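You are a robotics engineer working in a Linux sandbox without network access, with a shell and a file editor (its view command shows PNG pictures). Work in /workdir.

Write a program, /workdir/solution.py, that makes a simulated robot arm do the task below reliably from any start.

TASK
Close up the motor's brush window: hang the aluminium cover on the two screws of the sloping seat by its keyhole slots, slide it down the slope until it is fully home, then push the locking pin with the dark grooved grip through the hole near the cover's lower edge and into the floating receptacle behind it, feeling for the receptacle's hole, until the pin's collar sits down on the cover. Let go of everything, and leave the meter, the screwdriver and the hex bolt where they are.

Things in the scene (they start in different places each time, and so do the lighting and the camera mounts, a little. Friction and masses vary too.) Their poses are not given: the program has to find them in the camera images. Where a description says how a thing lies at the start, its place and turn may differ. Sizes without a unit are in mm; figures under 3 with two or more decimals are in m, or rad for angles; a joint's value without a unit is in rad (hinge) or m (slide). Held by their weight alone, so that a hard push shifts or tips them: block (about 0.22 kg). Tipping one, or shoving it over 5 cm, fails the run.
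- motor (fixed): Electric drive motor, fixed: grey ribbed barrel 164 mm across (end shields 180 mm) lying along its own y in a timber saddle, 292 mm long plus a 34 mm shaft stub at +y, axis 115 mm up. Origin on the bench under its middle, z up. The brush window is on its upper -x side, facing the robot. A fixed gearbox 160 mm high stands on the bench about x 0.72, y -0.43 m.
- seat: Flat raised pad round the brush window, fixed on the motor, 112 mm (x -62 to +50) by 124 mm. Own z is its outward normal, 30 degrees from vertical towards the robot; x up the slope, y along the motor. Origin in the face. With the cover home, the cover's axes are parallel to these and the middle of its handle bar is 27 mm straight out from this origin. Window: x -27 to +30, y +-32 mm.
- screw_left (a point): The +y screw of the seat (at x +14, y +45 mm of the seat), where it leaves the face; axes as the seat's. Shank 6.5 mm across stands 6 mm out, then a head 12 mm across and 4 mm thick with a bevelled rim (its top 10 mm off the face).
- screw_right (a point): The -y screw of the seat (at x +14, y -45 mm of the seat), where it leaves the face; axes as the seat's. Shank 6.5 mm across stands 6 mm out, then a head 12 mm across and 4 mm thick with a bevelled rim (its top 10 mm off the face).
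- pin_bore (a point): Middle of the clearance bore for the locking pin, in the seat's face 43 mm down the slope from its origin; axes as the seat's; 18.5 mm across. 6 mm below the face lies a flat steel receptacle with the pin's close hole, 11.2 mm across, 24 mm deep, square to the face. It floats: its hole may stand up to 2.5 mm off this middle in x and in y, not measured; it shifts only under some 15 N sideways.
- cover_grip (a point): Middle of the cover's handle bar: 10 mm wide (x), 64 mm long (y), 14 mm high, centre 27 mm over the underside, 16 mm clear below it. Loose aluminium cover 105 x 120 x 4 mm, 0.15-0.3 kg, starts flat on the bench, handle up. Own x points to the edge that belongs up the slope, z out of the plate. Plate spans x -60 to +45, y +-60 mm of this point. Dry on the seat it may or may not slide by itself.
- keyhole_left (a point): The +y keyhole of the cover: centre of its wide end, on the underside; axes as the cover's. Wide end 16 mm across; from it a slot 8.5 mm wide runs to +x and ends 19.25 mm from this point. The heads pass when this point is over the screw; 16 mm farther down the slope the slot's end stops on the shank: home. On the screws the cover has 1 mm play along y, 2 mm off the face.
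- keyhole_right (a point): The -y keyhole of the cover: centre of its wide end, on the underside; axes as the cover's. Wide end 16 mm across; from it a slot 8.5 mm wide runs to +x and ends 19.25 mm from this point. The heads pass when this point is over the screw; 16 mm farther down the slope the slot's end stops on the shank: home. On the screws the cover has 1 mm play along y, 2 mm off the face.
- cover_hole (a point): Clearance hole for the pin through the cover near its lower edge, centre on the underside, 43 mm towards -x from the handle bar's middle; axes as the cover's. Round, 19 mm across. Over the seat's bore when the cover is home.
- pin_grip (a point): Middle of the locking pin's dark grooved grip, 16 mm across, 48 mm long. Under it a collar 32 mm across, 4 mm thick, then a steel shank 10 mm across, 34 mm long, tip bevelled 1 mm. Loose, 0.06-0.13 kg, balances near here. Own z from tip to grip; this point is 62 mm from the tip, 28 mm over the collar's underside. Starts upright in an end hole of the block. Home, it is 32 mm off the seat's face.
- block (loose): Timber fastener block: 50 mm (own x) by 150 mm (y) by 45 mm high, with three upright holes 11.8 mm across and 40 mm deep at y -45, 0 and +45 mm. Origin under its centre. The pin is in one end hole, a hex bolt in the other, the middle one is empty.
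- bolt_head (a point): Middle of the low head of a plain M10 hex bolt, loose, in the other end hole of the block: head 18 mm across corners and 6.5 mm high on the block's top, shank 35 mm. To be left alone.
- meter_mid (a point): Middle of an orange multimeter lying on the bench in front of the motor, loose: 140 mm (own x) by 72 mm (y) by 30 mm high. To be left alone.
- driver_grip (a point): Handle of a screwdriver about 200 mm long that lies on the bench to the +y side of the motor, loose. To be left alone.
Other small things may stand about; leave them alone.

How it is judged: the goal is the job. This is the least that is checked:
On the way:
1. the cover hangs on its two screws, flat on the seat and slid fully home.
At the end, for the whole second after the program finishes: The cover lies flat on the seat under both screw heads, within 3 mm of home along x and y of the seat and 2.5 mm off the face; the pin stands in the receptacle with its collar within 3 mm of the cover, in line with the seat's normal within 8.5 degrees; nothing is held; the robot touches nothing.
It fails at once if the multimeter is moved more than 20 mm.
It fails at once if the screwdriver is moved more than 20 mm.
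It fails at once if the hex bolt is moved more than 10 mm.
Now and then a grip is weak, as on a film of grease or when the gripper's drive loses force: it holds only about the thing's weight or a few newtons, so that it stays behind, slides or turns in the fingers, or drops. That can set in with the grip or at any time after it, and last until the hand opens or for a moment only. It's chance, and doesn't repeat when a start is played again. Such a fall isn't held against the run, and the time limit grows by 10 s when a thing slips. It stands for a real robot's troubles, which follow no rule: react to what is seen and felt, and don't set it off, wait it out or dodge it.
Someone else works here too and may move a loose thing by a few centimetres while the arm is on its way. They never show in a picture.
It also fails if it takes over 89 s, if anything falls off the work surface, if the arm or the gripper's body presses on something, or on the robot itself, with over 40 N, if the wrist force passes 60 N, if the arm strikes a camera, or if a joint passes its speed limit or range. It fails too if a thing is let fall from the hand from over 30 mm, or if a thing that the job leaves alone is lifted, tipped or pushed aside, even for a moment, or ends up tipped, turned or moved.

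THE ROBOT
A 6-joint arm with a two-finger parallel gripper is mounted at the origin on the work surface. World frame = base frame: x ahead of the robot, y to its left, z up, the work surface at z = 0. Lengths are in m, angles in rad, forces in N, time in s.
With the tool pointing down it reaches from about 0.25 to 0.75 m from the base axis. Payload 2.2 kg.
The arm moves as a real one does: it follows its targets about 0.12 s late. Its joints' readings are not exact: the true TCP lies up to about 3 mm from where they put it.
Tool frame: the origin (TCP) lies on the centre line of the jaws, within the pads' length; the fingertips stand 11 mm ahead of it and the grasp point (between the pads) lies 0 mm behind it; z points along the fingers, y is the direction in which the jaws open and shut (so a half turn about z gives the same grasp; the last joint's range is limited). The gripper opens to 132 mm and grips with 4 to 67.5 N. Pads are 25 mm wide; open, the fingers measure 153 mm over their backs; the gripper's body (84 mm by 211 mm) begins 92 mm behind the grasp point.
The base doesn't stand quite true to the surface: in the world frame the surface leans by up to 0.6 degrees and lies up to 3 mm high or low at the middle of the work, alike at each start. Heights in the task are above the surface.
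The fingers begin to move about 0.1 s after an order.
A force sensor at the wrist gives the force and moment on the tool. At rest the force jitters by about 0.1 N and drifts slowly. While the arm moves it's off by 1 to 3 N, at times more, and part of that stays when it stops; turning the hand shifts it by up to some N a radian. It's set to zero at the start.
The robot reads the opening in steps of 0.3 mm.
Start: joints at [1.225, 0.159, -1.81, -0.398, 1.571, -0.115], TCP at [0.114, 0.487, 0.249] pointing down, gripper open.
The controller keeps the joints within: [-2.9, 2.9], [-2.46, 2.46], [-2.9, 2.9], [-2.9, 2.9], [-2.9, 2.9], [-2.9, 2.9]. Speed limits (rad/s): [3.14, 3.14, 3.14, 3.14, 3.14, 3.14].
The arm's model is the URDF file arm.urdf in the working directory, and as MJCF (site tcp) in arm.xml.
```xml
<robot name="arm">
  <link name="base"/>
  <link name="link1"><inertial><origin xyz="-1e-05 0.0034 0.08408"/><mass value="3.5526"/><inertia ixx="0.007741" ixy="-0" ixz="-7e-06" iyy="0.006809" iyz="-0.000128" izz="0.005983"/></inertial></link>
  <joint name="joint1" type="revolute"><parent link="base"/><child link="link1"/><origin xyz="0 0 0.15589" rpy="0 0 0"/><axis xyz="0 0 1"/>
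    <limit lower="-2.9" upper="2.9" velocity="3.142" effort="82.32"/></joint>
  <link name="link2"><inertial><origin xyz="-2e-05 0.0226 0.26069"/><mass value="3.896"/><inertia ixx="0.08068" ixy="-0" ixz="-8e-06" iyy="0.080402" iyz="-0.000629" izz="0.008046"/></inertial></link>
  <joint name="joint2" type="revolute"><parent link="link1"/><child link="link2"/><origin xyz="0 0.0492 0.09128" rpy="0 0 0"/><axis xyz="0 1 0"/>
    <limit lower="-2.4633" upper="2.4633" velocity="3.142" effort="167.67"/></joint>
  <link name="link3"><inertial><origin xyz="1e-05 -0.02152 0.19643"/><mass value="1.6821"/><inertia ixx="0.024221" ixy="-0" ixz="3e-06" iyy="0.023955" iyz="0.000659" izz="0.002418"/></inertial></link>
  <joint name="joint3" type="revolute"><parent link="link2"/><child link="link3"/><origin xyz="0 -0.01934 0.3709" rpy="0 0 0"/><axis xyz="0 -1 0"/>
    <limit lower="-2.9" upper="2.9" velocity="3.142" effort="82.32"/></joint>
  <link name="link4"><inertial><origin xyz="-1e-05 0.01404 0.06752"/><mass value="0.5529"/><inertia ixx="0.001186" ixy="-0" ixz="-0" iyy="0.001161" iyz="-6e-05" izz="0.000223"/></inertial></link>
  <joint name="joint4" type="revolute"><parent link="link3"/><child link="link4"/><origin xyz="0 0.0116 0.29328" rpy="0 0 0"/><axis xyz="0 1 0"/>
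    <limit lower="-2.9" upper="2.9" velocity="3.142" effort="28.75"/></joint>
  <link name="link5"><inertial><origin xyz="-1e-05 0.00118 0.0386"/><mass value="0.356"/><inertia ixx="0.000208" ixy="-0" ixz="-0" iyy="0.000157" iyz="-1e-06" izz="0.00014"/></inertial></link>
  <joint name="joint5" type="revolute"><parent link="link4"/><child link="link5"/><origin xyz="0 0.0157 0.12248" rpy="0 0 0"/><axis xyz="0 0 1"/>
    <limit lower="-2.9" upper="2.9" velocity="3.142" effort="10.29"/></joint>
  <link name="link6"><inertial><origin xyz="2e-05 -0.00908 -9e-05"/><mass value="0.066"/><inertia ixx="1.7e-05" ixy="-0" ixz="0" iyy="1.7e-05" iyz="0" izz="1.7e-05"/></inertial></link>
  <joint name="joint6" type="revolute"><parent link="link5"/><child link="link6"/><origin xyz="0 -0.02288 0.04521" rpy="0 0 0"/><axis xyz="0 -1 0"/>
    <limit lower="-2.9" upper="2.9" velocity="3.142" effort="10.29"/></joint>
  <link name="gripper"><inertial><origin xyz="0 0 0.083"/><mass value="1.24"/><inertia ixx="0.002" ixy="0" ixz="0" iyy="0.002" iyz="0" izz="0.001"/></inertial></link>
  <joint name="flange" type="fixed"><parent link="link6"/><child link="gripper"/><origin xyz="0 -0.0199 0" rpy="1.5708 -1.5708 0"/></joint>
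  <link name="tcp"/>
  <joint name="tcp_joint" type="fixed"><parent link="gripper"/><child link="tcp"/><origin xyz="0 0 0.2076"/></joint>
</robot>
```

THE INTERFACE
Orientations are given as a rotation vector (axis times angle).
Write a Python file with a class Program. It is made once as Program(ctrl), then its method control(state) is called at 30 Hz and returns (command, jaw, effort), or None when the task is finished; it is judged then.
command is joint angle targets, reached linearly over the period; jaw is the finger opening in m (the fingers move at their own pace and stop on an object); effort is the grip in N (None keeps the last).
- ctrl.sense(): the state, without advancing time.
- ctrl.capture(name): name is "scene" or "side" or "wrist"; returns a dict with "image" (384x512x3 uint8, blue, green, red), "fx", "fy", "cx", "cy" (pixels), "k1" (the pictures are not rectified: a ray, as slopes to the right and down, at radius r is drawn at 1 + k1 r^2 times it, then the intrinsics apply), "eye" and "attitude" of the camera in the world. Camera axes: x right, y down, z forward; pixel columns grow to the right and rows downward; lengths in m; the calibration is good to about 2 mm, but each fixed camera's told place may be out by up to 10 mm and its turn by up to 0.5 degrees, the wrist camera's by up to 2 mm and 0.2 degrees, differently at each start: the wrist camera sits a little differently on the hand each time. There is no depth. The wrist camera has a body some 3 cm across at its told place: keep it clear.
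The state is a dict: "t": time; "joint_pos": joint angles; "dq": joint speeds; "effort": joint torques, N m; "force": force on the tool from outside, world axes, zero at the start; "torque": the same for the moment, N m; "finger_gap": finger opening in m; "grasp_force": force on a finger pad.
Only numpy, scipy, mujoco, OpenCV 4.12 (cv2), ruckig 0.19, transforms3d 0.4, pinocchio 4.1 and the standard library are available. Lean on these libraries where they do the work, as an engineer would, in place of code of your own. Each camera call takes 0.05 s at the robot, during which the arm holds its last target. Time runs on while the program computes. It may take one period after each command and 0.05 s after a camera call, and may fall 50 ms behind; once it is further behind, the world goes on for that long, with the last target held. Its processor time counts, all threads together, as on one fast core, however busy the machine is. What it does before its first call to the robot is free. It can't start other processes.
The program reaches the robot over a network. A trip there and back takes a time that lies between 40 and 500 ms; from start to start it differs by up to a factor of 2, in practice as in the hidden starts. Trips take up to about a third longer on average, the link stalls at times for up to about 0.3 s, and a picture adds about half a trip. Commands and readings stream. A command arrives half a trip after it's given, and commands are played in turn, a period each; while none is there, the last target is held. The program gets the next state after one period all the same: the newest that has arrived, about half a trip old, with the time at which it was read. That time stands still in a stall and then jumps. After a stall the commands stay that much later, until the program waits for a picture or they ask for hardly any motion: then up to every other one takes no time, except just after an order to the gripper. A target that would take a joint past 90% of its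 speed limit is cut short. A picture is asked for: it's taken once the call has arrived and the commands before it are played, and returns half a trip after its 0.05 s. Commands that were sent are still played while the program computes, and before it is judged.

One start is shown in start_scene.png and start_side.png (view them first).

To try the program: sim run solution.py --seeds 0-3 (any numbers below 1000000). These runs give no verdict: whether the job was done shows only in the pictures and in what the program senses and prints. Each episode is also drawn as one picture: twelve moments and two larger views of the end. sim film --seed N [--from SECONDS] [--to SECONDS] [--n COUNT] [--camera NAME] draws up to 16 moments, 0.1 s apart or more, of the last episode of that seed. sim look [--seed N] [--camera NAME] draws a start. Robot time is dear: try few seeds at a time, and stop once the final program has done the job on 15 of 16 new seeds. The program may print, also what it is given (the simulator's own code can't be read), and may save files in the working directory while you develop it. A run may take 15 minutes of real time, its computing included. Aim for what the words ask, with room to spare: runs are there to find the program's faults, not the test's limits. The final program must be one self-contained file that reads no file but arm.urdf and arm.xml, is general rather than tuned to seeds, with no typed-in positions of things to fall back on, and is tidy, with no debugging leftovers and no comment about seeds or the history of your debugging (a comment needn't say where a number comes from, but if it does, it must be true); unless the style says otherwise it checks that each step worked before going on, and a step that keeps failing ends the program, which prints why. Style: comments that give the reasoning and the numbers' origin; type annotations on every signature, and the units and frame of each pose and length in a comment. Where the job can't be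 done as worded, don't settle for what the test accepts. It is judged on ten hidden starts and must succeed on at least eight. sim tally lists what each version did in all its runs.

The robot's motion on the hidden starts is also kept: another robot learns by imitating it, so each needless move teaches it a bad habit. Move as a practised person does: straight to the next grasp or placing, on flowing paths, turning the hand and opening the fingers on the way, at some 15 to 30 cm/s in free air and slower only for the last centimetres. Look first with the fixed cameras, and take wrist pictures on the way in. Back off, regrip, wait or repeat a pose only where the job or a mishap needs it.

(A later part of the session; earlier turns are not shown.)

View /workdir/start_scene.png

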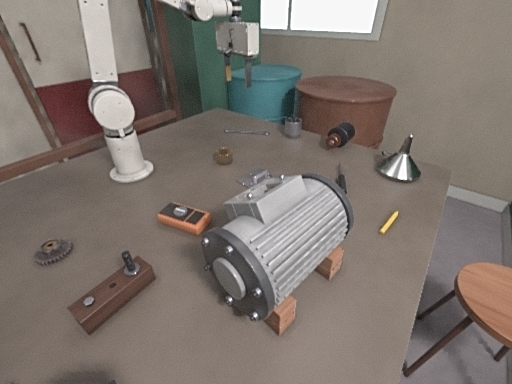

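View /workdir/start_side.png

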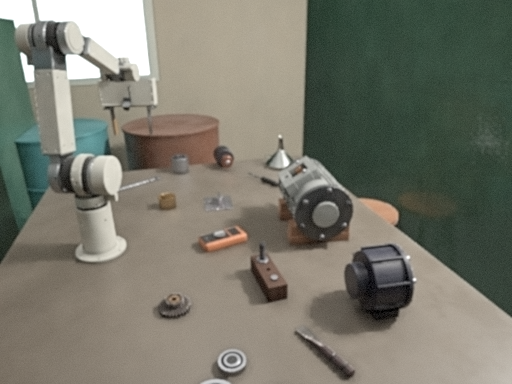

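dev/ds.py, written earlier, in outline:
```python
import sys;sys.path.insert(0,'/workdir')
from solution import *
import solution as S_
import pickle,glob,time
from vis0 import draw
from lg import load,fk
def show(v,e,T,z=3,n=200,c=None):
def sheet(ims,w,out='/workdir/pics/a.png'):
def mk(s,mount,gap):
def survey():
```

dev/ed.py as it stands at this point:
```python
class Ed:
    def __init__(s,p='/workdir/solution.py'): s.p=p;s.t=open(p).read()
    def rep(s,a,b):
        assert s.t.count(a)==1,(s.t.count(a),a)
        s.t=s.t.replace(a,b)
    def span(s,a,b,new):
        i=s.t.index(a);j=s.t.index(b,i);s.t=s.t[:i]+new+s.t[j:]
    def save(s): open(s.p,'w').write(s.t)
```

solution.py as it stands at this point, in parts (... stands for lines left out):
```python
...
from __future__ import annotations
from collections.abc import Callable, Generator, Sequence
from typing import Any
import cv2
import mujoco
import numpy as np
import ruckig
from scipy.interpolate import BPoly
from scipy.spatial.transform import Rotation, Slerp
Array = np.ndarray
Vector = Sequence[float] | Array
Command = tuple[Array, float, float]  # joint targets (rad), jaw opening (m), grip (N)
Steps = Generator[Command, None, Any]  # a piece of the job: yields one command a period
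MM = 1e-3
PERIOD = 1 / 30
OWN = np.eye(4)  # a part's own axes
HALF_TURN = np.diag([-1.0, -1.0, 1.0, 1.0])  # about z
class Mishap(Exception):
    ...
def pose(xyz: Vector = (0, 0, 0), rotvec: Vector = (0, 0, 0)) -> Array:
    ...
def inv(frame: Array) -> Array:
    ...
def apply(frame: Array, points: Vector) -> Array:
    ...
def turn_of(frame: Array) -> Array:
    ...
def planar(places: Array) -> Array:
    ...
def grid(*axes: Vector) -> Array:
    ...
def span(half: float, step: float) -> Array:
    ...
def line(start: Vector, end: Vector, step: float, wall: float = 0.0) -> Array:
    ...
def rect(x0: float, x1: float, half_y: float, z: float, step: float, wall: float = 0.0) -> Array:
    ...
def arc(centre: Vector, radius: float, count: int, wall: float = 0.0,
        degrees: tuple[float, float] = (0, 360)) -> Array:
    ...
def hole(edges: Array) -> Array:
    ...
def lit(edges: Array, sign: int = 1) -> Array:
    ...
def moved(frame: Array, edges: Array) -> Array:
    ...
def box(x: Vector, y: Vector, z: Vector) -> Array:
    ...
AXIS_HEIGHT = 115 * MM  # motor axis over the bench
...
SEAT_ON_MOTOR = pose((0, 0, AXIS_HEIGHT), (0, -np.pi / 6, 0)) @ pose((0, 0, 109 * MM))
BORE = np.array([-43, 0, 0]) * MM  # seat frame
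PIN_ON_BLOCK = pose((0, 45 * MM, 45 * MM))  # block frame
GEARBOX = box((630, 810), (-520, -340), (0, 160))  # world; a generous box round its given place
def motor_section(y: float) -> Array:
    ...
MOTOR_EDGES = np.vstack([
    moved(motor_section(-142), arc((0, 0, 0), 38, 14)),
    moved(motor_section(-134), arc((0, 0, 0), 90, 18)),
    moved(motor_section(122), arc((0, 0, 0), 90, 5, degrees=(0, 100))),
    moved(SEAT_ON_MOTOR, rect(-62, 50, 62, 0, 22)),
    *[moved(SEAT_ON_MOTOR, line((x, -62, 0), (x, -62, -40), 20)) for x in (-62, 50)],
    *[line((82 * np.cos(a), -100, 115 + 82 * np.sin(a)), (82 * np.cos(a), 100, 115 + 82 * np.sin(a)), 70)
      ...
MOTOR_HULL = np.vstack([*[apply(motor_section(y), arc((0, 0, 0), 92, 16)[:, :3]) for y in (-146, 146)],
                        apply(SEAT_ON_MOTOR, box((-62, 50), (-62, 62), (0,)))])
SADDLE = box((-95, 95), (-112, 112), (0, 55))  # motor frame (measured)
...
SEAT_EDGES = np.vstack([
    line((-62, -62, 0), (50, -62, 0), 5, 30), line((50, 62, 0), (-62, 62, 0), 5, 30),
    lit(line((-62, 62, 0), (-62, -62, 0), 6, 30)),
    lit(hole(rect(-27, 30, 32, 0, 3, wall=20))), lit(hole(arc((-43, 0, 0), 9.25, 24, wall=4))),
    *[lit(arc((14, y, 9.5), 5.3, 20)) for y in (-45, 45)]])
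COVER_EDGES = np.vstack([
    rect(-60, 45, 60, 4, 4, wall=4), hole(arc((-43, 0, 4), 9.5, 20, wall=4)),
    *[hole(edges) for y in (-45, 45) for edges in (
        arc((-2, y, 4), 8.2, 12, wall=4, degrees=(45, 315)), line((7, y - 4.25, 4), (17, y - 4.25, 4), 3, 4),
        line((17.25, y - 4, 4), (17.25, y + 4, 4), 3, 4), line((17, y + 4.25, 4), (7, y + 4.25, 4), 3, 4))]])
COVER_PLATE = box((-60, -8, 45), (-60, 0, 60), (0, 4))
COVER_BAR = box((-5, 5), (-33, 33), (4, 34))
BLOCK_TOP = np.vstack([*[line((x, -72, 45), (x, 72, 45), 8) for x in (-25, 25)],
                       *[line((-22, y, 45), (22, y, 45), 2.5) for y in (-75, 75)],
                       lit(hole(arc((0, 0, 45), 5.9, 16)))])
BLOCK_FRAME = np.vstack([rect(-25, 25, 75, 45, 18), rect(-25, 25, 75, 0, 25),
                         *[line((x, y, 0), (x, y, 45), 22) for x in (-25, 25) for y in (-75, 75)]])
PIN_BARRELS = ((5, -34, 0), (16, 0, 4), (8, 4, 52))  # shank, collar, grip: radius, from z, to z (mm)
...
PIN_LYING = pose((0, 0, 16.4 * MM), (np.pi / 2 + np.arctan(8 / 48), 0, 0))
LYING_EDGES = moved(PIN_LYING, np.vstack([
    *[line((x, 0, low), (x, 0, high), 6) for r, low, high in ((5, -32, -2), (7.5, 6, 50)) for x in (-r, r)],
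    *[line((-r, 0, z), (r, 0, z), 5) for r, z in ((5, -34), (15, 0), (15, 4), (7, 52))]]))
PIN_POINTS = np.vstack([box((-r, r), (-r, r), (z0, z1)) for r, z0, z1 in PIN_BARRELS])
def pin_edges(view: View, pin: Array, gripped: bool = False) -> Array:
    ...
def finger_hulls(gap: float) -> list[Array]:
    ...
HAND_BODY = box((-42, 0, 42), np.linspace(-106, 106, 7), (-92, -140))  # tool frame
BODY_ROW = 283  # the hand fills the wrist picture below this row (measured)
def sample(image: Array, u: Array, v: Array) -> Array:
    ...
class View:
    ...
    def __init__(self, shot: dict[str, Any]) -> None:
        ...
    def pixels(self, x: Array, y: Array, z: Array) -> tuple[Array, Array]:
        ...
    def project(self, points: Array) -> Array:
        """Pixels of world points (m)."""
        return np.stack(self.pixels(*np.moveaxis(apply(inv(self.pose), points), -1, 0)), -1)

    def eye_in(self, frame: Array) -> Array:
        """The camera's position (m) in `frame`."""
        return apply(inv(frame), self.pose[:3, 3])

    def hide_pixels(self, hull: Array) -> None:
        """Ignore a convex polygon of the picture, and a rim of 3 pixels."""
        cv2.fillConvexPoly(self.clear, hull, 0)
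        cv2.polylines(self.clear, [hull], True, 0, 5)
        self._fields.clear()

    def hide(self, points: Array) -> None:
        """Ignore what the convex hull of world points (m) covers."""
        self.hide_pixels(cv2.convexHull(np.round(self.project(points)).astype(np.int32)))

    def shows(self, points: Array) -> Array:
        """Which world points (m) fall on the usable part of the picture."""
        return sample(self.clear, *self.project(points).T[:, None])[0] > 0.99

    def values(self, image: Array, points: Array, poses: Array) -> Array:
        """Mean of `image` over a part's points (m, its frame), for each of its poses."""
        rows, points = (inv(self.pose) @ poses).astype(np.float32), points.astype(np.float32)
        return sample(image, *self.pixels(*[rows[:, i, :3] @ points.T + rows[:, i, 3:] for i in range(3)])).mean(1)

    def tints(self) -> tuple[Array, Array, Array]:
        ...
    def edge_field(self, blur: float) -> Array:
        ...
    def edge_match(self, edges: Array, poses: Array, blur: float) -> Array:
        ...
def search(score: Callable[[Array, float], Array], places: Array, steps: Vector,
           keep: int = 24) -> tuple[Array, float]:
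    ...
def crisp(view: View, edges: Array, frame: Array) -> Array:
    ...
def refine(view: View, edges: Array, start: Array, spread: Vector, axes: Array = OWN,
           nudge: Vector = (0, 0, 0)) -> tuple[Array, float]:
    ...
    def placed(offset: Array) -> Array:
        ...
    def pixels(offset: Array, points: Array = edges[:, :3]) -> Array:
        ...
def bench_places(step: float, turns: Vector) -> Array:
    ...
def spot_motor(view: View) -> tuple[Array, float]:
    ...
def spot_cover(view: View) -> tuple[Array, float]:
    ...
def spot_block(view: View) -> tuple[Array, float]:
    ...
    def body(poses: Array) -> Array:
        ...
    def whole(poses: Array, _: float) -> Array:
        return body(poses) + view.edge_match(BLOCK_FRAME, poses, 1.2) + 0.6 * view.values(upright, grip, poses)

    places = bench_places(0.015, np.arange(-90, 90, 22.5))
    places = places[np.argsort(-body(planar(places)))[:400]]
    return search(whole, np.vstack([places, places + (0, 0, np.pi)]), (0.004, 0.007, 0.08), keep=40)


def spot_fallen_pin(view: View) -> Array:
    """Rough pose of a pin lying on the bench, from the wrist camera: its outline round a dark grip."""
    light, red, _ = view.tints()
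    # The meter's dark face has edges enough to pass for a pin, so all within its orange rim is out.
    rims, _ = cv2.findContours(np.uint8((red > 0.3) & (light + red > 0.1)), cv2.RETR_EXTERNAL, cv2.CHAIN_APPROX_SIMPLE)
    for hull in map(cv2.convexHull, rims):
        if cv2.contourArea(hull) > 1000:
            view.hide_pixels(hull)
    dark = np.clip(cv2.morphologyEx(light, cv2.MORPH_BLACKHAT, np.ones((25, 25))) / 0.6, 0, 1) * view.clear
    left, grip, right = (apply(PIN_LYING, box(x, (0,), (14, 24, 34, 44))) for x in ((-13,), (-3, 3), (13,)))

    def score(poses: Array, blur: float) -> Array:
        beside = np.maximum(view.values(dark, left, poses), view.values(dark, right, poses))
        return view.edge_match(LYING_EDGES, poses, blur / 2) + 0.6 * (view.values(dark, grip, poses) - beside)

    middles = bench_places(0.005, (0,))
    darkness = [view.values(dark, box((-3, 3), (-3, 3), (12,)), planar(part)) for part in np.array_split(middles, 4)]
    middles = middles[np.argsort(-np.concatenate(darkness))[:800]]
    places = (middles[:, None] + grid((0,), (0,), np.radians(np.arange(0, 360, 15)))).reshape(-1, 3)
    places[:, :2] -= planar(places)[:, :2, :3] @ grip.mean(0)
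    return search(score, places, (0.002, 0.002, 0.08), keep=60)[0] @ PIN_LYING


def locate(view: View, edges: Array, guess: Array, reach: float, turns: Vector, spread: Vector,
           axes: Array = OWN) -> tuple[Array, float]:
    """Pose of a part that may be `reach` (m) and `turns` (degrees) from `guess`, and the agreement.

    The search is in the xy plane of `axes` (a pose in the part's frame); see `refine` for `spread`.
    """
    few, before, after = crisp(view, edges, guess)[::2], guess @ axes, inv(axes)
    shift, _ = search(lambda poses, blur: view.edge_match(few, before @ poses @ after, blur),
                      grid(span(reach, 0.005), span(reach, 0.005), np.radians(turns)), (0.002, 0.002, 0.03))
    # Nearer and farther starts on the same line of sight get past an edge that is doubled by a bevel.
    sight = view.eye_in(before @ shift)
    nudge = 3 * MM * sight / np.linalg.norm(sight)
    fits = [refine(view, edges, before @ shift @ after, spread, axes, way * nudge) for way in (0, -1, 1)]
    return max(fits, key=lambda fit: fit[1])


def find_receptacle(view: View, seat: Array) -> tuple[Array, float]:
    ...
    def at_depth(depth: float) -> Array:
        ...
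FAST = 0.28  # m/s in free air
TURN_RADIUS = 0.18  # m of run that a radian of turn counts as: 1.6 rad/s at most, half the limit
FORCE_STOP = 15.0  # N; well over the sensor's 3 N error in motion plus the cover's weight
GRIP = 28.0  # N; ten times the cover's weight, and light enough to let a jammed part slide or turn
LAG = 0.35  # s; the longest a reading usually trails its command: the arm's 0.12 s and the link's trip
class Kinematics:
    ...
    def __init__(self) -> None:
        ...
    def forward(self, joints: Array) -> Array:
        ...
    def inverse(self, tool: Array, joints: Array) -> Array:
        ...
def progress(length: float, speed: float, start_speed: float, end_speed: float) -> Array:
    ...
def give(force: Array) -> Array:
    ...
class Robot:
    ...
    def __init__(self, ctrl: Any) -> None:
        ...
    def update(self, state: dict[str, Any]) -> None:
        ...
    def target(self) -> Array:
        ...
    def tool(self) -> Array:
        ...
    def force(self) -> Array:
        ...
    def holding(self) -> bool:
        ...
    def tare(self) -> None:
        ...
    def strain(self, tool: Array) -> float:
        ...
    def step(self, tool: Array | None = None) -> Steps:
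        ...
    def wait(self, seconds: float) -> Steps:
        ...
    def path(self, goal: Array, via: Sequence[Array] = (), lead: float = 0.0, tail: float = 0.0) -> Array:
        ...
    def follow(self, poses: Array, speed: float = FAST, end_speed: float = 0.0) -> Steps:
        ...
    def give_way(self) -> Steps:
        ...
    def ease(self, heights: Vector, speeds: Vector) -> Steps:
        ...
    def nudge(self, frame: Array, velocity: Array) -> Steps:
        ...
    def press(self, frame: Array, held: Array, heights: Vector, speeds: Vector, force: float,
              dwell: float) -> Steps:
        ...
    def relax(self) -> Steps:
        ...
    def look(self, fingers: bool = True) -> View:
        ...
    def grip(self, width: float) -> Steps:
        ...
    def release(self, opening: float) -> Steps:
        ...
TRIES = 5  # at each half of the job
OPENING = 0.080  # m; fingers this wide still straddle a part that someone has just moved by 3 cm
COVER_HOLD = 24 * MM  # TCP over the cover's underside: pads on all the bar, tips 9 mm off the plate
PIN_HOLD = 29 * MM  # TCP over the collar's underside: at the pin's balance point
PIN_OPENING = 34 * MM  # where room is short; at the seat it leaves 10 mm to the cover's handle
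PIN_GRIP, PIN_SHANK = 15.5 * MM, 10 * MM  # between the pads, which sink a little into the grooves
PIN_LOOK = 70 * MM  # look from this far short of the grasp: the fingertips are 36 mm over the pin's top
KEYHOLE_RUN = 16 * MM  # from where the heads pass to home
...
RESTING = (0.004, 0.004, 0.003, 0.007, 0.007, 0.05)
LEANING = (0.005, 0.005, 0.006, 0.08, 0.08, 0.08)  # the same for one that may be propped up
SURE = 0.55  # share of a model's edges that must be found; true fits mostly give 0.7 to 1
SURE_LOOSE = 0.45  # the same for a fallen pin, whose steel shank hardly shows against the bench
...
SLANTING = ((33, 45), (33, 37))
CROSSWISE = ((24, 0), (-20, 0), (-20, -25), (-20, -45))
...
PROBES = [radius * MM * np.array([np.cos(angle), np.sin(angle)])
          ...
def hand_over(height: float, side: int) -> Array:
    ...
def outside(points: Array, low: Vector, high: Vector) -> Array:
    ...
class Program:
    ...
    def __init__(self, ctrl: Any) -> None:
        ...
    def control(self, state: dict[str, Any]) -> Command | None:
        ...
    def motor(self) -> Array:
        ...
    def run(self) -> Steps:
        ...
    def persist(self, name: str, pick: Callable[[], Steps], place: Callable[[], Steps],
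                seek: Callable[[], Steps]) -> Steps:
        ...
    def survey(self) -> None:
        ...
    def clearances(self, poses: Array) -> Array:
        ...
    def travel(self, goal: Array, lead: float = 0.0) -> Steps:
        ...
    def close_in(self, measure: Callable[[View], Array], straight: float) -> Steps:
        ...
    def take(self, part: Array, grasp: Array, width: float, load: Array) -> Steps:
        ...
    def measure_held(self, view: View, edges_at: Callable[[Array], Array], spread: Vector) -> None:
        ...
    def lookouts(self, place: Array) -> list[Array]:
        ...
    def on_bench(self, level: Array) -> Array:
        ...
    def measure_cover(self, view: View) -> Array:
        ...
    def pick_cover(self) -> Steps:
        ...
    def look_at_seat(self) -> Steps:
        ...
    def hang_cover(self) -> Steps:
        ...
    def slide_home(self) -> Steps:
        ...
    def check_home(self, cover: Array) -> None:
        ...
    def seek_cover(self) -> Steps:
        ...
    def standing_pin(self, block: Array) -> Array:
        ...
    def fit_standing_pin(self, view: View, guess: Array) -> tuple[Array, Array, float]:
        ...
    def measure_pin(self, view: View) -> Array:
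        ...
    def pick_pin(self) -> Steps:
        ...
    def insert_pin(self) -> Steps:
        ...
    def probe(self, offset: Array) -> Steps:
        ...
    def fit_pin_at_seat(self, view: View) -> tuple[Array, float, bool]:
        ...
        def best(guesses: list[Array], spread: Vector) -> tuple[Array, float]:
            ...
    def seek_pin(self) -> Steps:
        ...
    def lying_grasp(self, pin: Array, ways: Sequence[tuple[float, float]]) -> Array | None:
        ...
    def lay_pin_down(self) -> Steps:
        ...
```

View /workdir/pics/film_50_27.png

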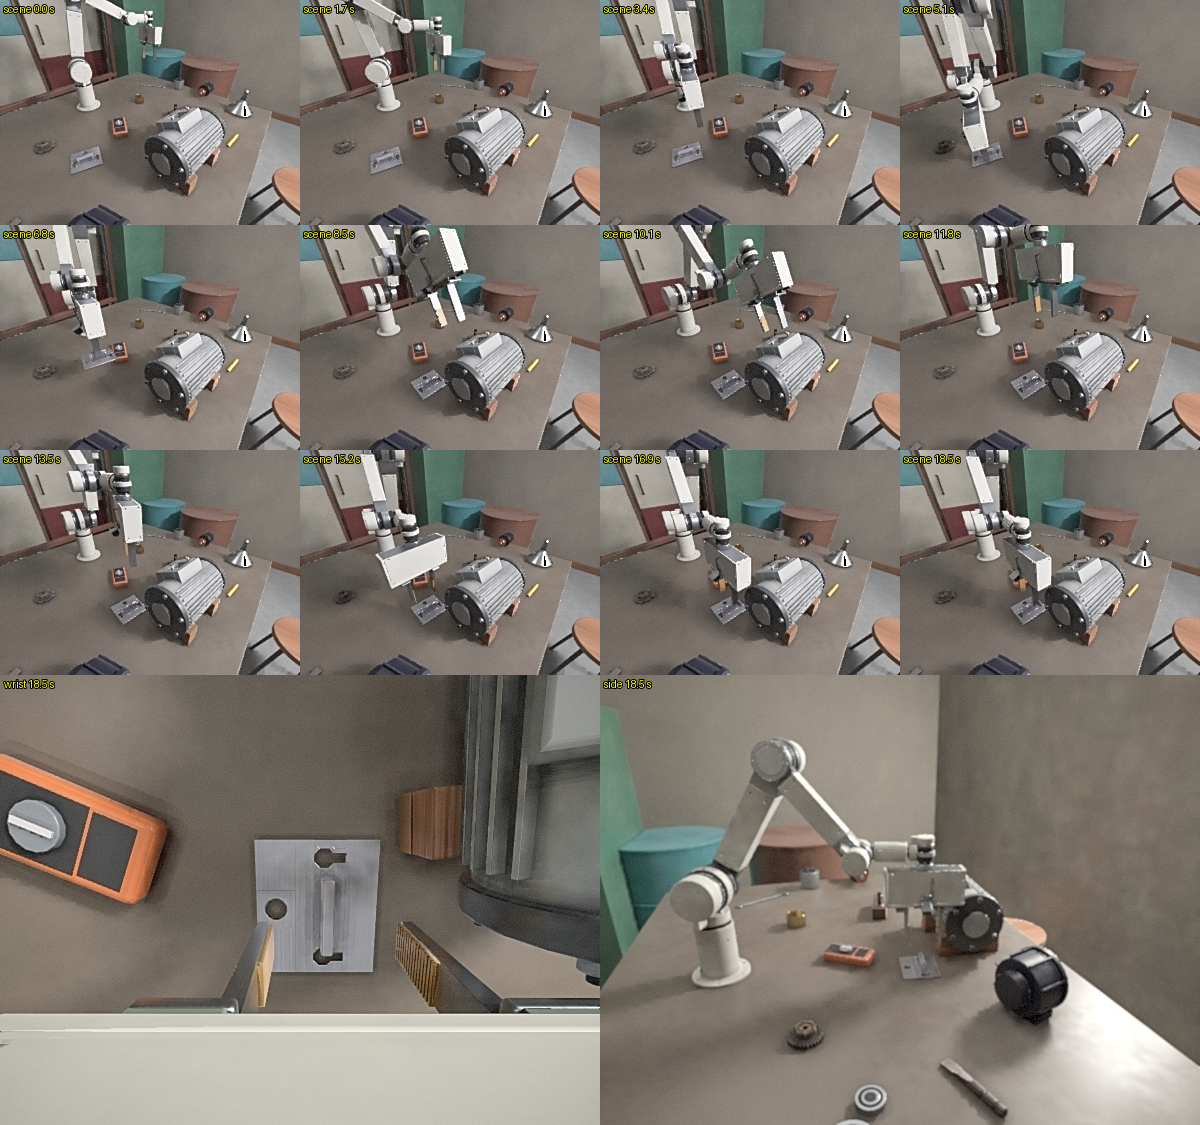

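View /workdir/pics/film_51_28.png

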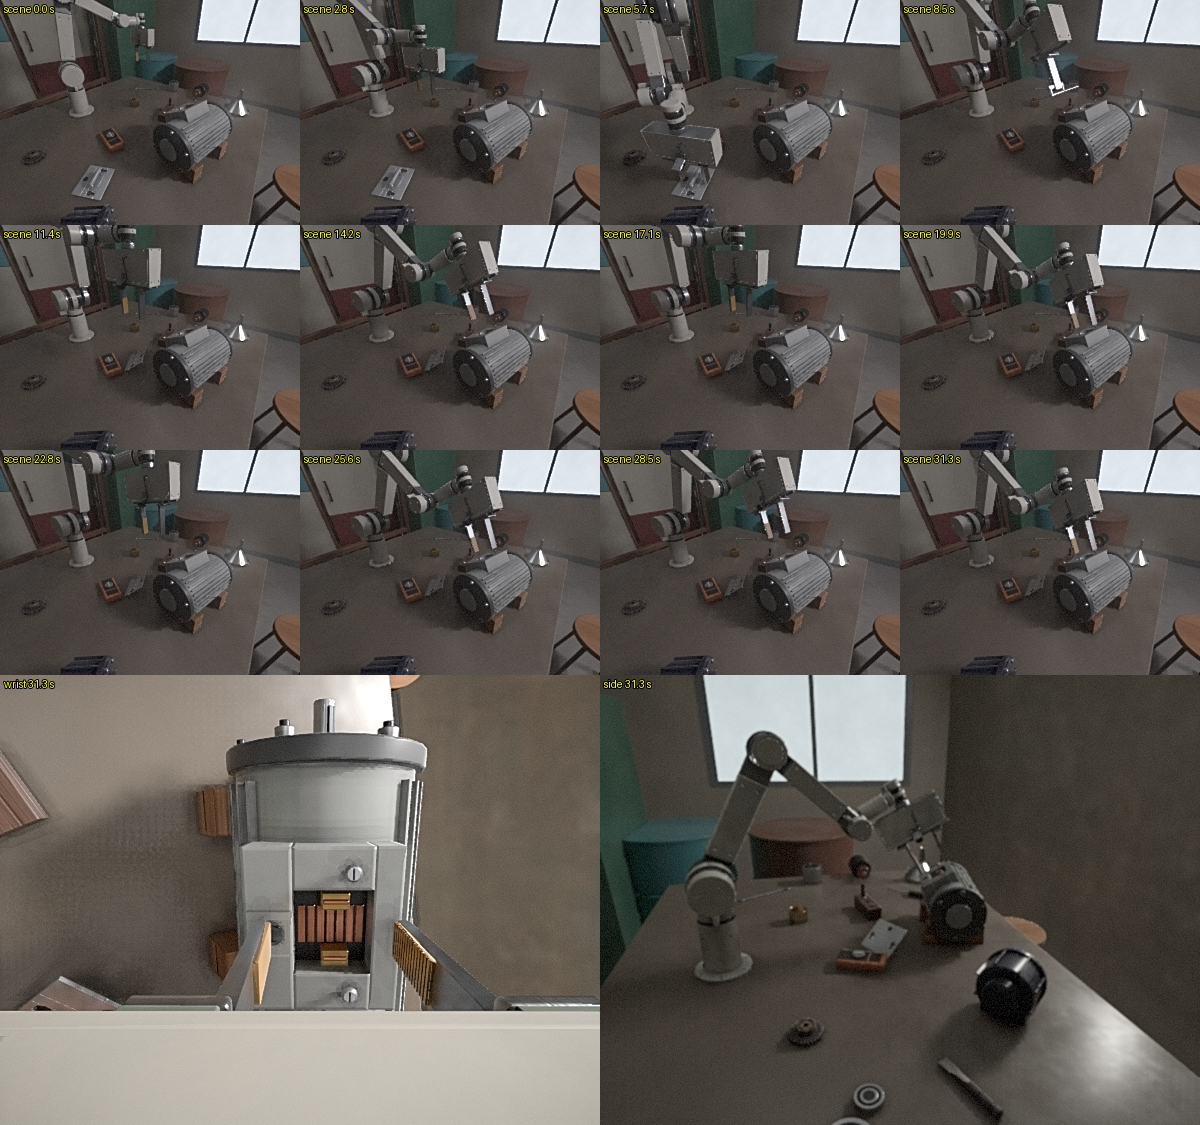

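```bash
cd /workdir/dev && cp ../data/L27.pkl ../data/Lc27.pkl; cp ../data/L28.pkl ../data/Lc28.pkl; cat > t10.py <<'E'
from ds import *
def seat_of(s,I,V):
    v=V[2]; upright=pose(rotvec=turn_of(inv(SEAT_ON_MOTOR)))
    return locate(v,SEAT_EDGES,I['S'],0.035,span(6,3),RESTING,upright)[0]
D=[]
for s,idx in (('p18',(6,7,8,10,11)),('p24',(6,7,8)),('p25',(6,7)),('c28',(4,)),('c27',(4,)),('26',(3,))):
    I,V,L=run(s);S=L['seat'] if 'seat' in L else seat_of(s,I,V)
    for i in idx: D.append((s,i,V[i],S))
pickle.dump(D,open('../data/fallen.pk','wb'))
ims=[]
for s,i,v,S in D:
    v.hide(apply(S@inv(SEAT_ON_MOTOR),MOTOR_HULL))
    l,r,y=v.tints()
    g=np.hypot(cv2.Sobel(l,-1,1,0,scale=1/8),cv2.Sobel(l,-1,0,1,scale=1/8))
    b=cv2.GaussianBlur(np.clip(g/0.06,0,1),(0,0),1.2)*v.clear
    im=np.dstack([b,b,np.maximum(b,np.clip((r-.2)/.3,0,1))])*255
    ims.append(im[:290].astype(np.uint8))
sheet(ims,3)
E
OPENBLAS_NUM_THREADS=1 python3 t10.py
```

View /workdir/pics/a.png

```text
Traceback (most recent call last):
  File "/workdir/dev/t10.py", line 7, in <module>
    I,V,L=run(s);S=L['seat'] if 'seat' in L else seat_of(s,I,V)
                                ^^^^^^^^^^^
ValueError: The truth value of an array with more than one element is ambiguous. Use a.any() or a.all()
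```

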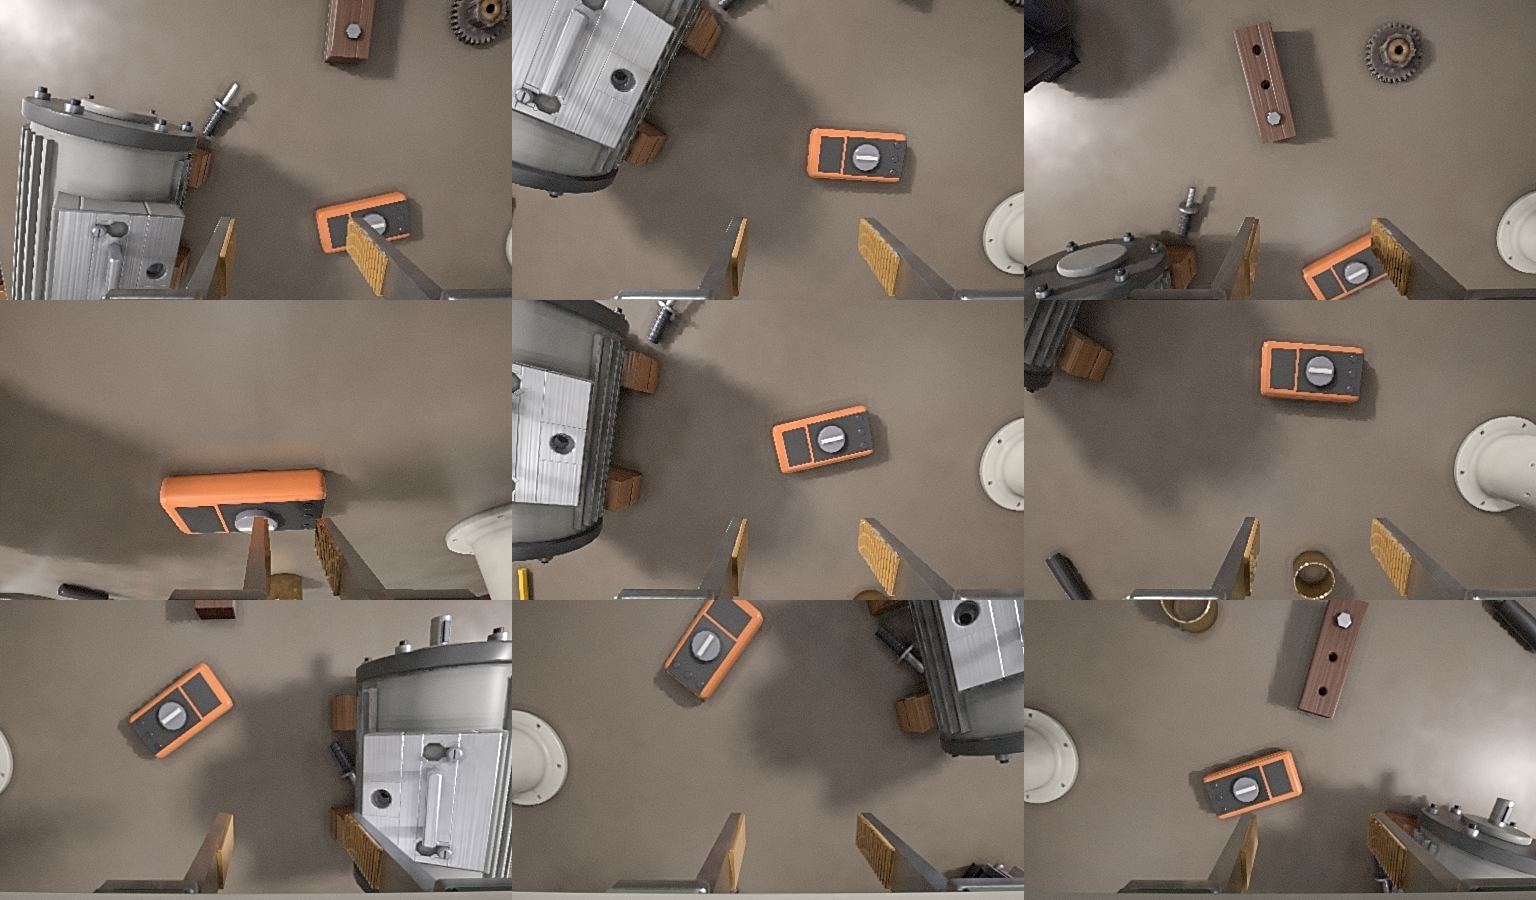

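```bash
cd /workdir/dev && sed -i "s/if 'seat' in L else/if isinstance(L,dict) and s not in ('c27','c28') else/; s/    v=V\[2\]; upright/    if s[0]=='c': return I['S']\n    v=V[2]; upright/" t10.py && OPENBLAS_NUM_THREADS=1 python3 t10.py
```

View /workdir/pics/a.png

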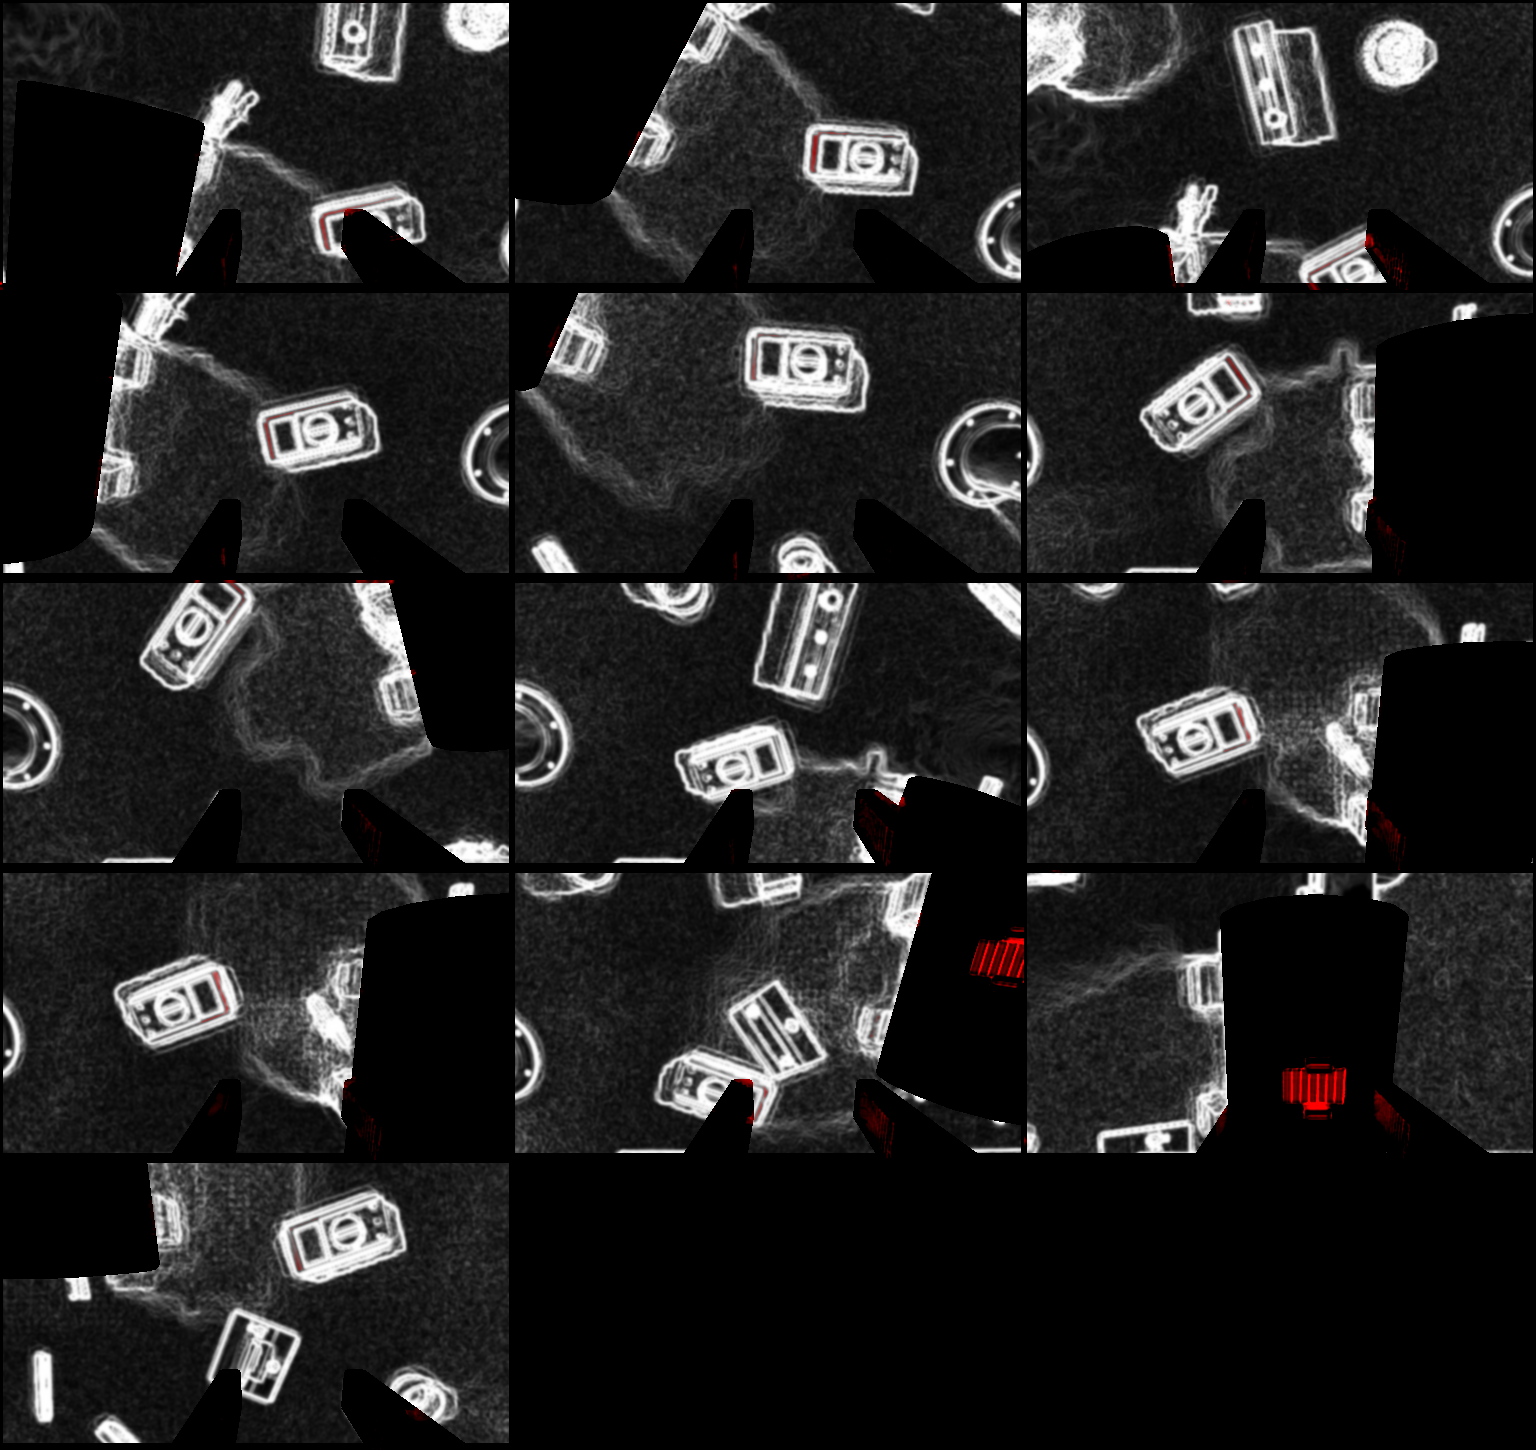

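```bash
cd /workdir/dev && cat > t11.py <<'E'
from ds import *
D=pickle.load(open('../data/fallen.pk','rb'))
ims=[]
for s,i,v,S in D[:9]:
    l,r,y=v.tints()
    b=np.clip(-(2*r+y)/0.2,0,1);o=np.clip((2*r+y)/1.0,0,1)
    ims.append((np.dstack([b,b*.8+o*.5,o])*190)[:290].astype(np.uint8))
sheet(ims,3)
E
OPENBLAS_NUM_THREADS=1 python3 t11.py
```

View /workdir/pics/a.png

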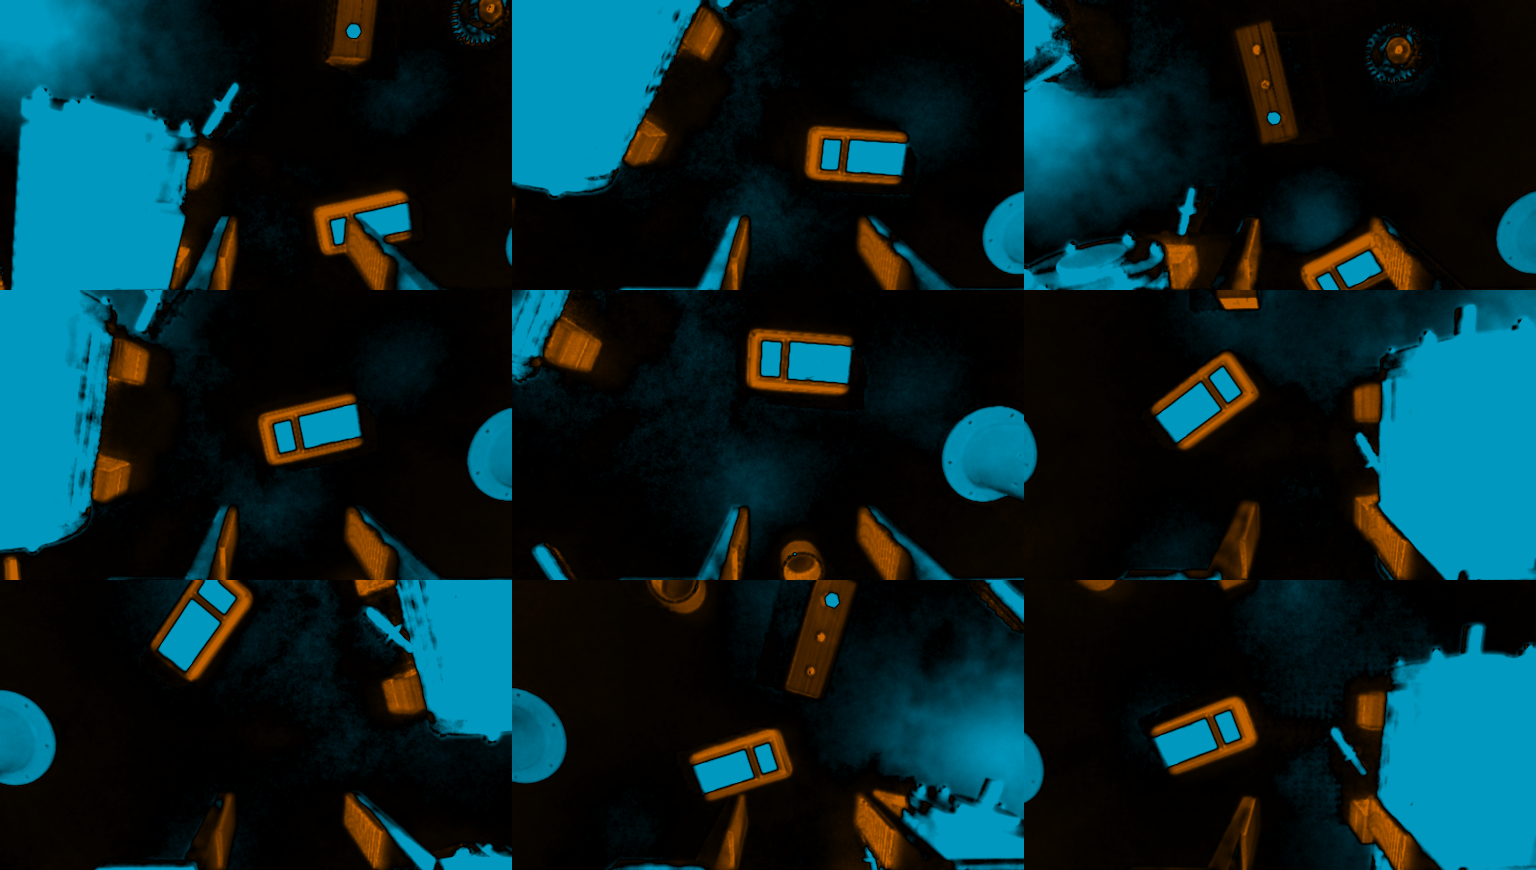

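```bash
cd /workdir/dev && cat > e2.py <<'E'
from ed import Ed
e=Ed()
e.span("    def hide_pixels(self","    def shows(self",'''    def hide(self, points: Array) -> None:
        """Ignore what the convex hull of world points (m) covers, and a rim of 3 pixels."""
        hull = cv2.convexHull(np.round(self.project(points)).astype(np.int32))
        cv2.fillConvexPoly(self.clear, hull, 0)
        cv2.polylines(self.clear, [hull], True, 0, 5)
        self._fields.clear()

''')
e.span("def spot_fallen_pin(","def locate(",'''def spot_meter(view: View) -> tuple[Array, float]:
    """Rough pose of the meter, but for a half turn: orange long sides round a grey face; and its score."""
    _, red, yellow = view.tints()
    orange = np.clip((2 * red + yellow) / 0.6, -0.5, 1) * view.clear
    sides, face = box(span(60, 20), (-31, 31), (24,)), box(span(45, 15), (-10, 10), (30,))
    around = rect(-90, 90, 65, 15, 30)[:, :3]

    def score(poses: Array, _: float) -> Array:
        return (view.values(orange, sides, poses) - view.values(orange, face, poses)
                - view.values(np.abs(orange), around, poses))

    places = grid(np.arange(0.25, 0.6, 0.008), span(0.2, 0.008), np.radians(np.arange(0, 180, 15)))
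    return search(score, places, (0.003, 0.003, 0.08))


def spot_fallen_pin(view: View) -> tuple[Array, float]:
    """Rough pose of a pin lying on the bench, from the wrist camera; and its score.

    Lit or shaded, steel is bluer than the bench, and unlike its brightness that tells it from its shadow.
    """
    _, red, yellow = view.tints()
    thin = cv2.morphologyEx(np.clip(-(2 * red + yellow) / 0.2, 0, 1.3), cv2.MORPH_TOPHAT, np.ones((23, 23)))
    steel = np.minimum(thin, 1) * view.clear
    grip, shank, collar, around = (apply(PIN_LYING, points) for points in (
        box((-5, 5), (0,), (12, 24, 36, 48)), box((0,), (0,), (-30, -20, -10)), box((-12, 12), (0,), (2,)),
        np.vstack([box((-14, 14), (0,), (16, 30, 44)), box((-10, 10), (0,), (-28, -16)), box((0,), (0,), (-42, 60))])))

    def score(poses: Array, blur: float) -> Array:
        inside = sum(view.values(steel, points, poses) for points in (grip, shank, collar)) / 3
        return inside - view.values(steel, around, poses) + 0.5 * view.edge_match(LYING_EDGES, poses, blur / 2)

    middles = bench_places(0.004, (0,))
    hits = [view.values(steel, box((-4, 4), (-4, 4), (15,)), planar(part)) for part in np.array_split(middles, 6)]
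    middles = middles[np.argsort(-np.concatenate(hits))[:600]]
    places = (middles[:, None] + grid((0,), (0,), np.radians(np.arange(0, 360, 15)))).reshape(-1, 3)
    level, best = search(score, places, (0.002, 0.002, 0.08), keep=60)
    return level @ PIN_LYING, best


''')
e.save()
E
python3 e2.py; cat > t12.py <<'E'
from ds import *
D=pickle.load(open('../data/fallen.pk','rb'))
ims=[]
for s,i,v,S in D:
    t=time.process_time();m,ms=spot_meter(v);t1=time.process_time()-t
    p,sc=spot_fallen_pin(v);p=pose((0,0,.002))@p;t2=time.process_time()-t-t1
    T,q=refine(v,pin_edges(v,p),p,RESTING,pose(rotvec=turn_of(inv(p))))
    print(s,i,'meter',m[:2,3]*1e3,round(np.degrees(turn_of(m)[2])%180),round(ms,2),'pin',T[:3,3]*1e3,'sc',round(sc,2),'share',round(q,2),round(t1,2),round(t2,2), apply(inv(S@inv(SEAT_ON_MOTOR)),T[:3,3])*1e3)
    ims.append(show(v,pin_edges(v,T),T,z=3,n=100))
sheet(ims,5)
for s in ('p18','p24','p25','c28','c27','26',11,12,13,14,15,16):
    o=[]
    for e in load(s):
        if e[0]=='cap' and e[1]!='wrist':
            m,ms=spot_meter(View(e[2]));o+=[e[1],m[:2,3]*1e3,round(np.degrees(turn_of(m)[2])%180),round(ms,2)]
    print(s,*o)
E
OPENBLAS_NUM_THREADS=1 python3 t12.py
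```

View /workdir/pics/a.png

```text
p18 6 meter [334.25 -18.25] 16 0.84 pin [ 554.25 -186.79   17.91] sc 1.09 share 0.67 0.16 0.25 [-100.81 -179.95   15.92]
p18 7 meter [328.75 -18.75] 14 1.36 pin [363.10  -3.26  19.18] sc 0.58 share 0.12 0.15 0.24 [-325.50  -39.47   16.92]
p18 8 meter [329.50 -17.50] 15 0.77 pin [ 555.33 -185.63   17.16] sc 0.95 share 0.71 0.15 0.24 [ -99.98 -178.59   15.17]
p18 10 meter [330.00 -20.25] 16 1.35 pin [ 559.62 -184.58   19.03] sc 0.61 share 0.27 0.15 0.24 [ -96.01 -176.68   17.05]
p18 11 meter [329.25 -18.25] 16 1.38 pin [368.26 -18.89  18.43] sc 0.62 share 0.23 0.15 0.24 [-317.25  -53.71   16.18]
p24 6 meter [348.00  41.25] 32 1.37 pin [598.19 -61.50  18.06] sc 0.77 share 0.53 0.15 0.25 [-69.39  -3.79  18.40]
p24 7 meter [346.75  42.75] 31 1.3 pin [597.36 -59.28  18.01] sc 1.1 share 0.6 0.16 0.26 [-70.21  -1.57  18.36]
p24 8 meter [348.25  40.75] 32 1.33 pin [660.10 370.55  20.54] sc 0.64 share 0.24 0.15 0.25 [ -5.65 427.99  21.35]
p25 6 meter [339.00  23.25] 18 1.32 pin [563.61 -23.50  17.89] sc 0.88 share 0.66 0.16 0.25 [-104.23   15.44   17.28]
p25 7 meter [339.00  22.00] 16 1.33 pin [563.25 -23.35  17.93] sc 0.86 share 0.62 0.16 0.25 [-104.60   15.56   17.33]
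c28 4 meter [376.50 -76.50] 160 0.99 pin [345.98 -79.76  18.57] sc 0.69 share 0.3 0.16 0.25 [-318.71 -250.49   18.57]
c27 4 meter [561.75 -74.25] 159 0.41 pin [718.11 -67.54  18.30] sc 0.71 share 0.34 0.15 0.25 [  1.71 -84.73  18.30]
26 3 meter [370.50  28.25] 22 1.34 pin [508.40 160.67  18.71] sc 0.62 share 0.21 0.16 0.25 [-174.07  231.85   17.00]
p18 scene [336.75 -16.75] 10 0.54 side [600.75 106.50] 70 0.26
p24 scene [346.00  40.75] 27 0.44 side [340.25  24.25] 52 0.25
p25 scene [340.75  16.50] 13 0.54 side [576.75  90.50] 72 0.18
c28 scene [385.75 -63.25] 160 0.93 side [378.75 -62.25] 173 0.29
c27 scene [359.25 -20.50] 149 0.9 side [352.50 -21.75] 139 0.3
26 scene [364.75  33.50] 21 0.5 side [356.00  34.00] 40 0.21
11 scene [339.25   5.25] 7 0.69 side [348.00  34.00] 13 0.22
12 scene [386.00  11.75] 29 0.57 side [365.25  30.00] 41 0.32
13 scene [381.75 -51.75] 37 0.61 side [381.00 -46.25] 48 0.49
14 scene [352.25   2.25] 179 0.61 side [350.25   1.25] 179 0.25
15 scene [436.00   3.75] 13 0.57 side [ 420.00 -210.50] 60 0.27
16 scene [365.00  63.00] 169 0.63 side [356.00  79.25] 178 0.25
```

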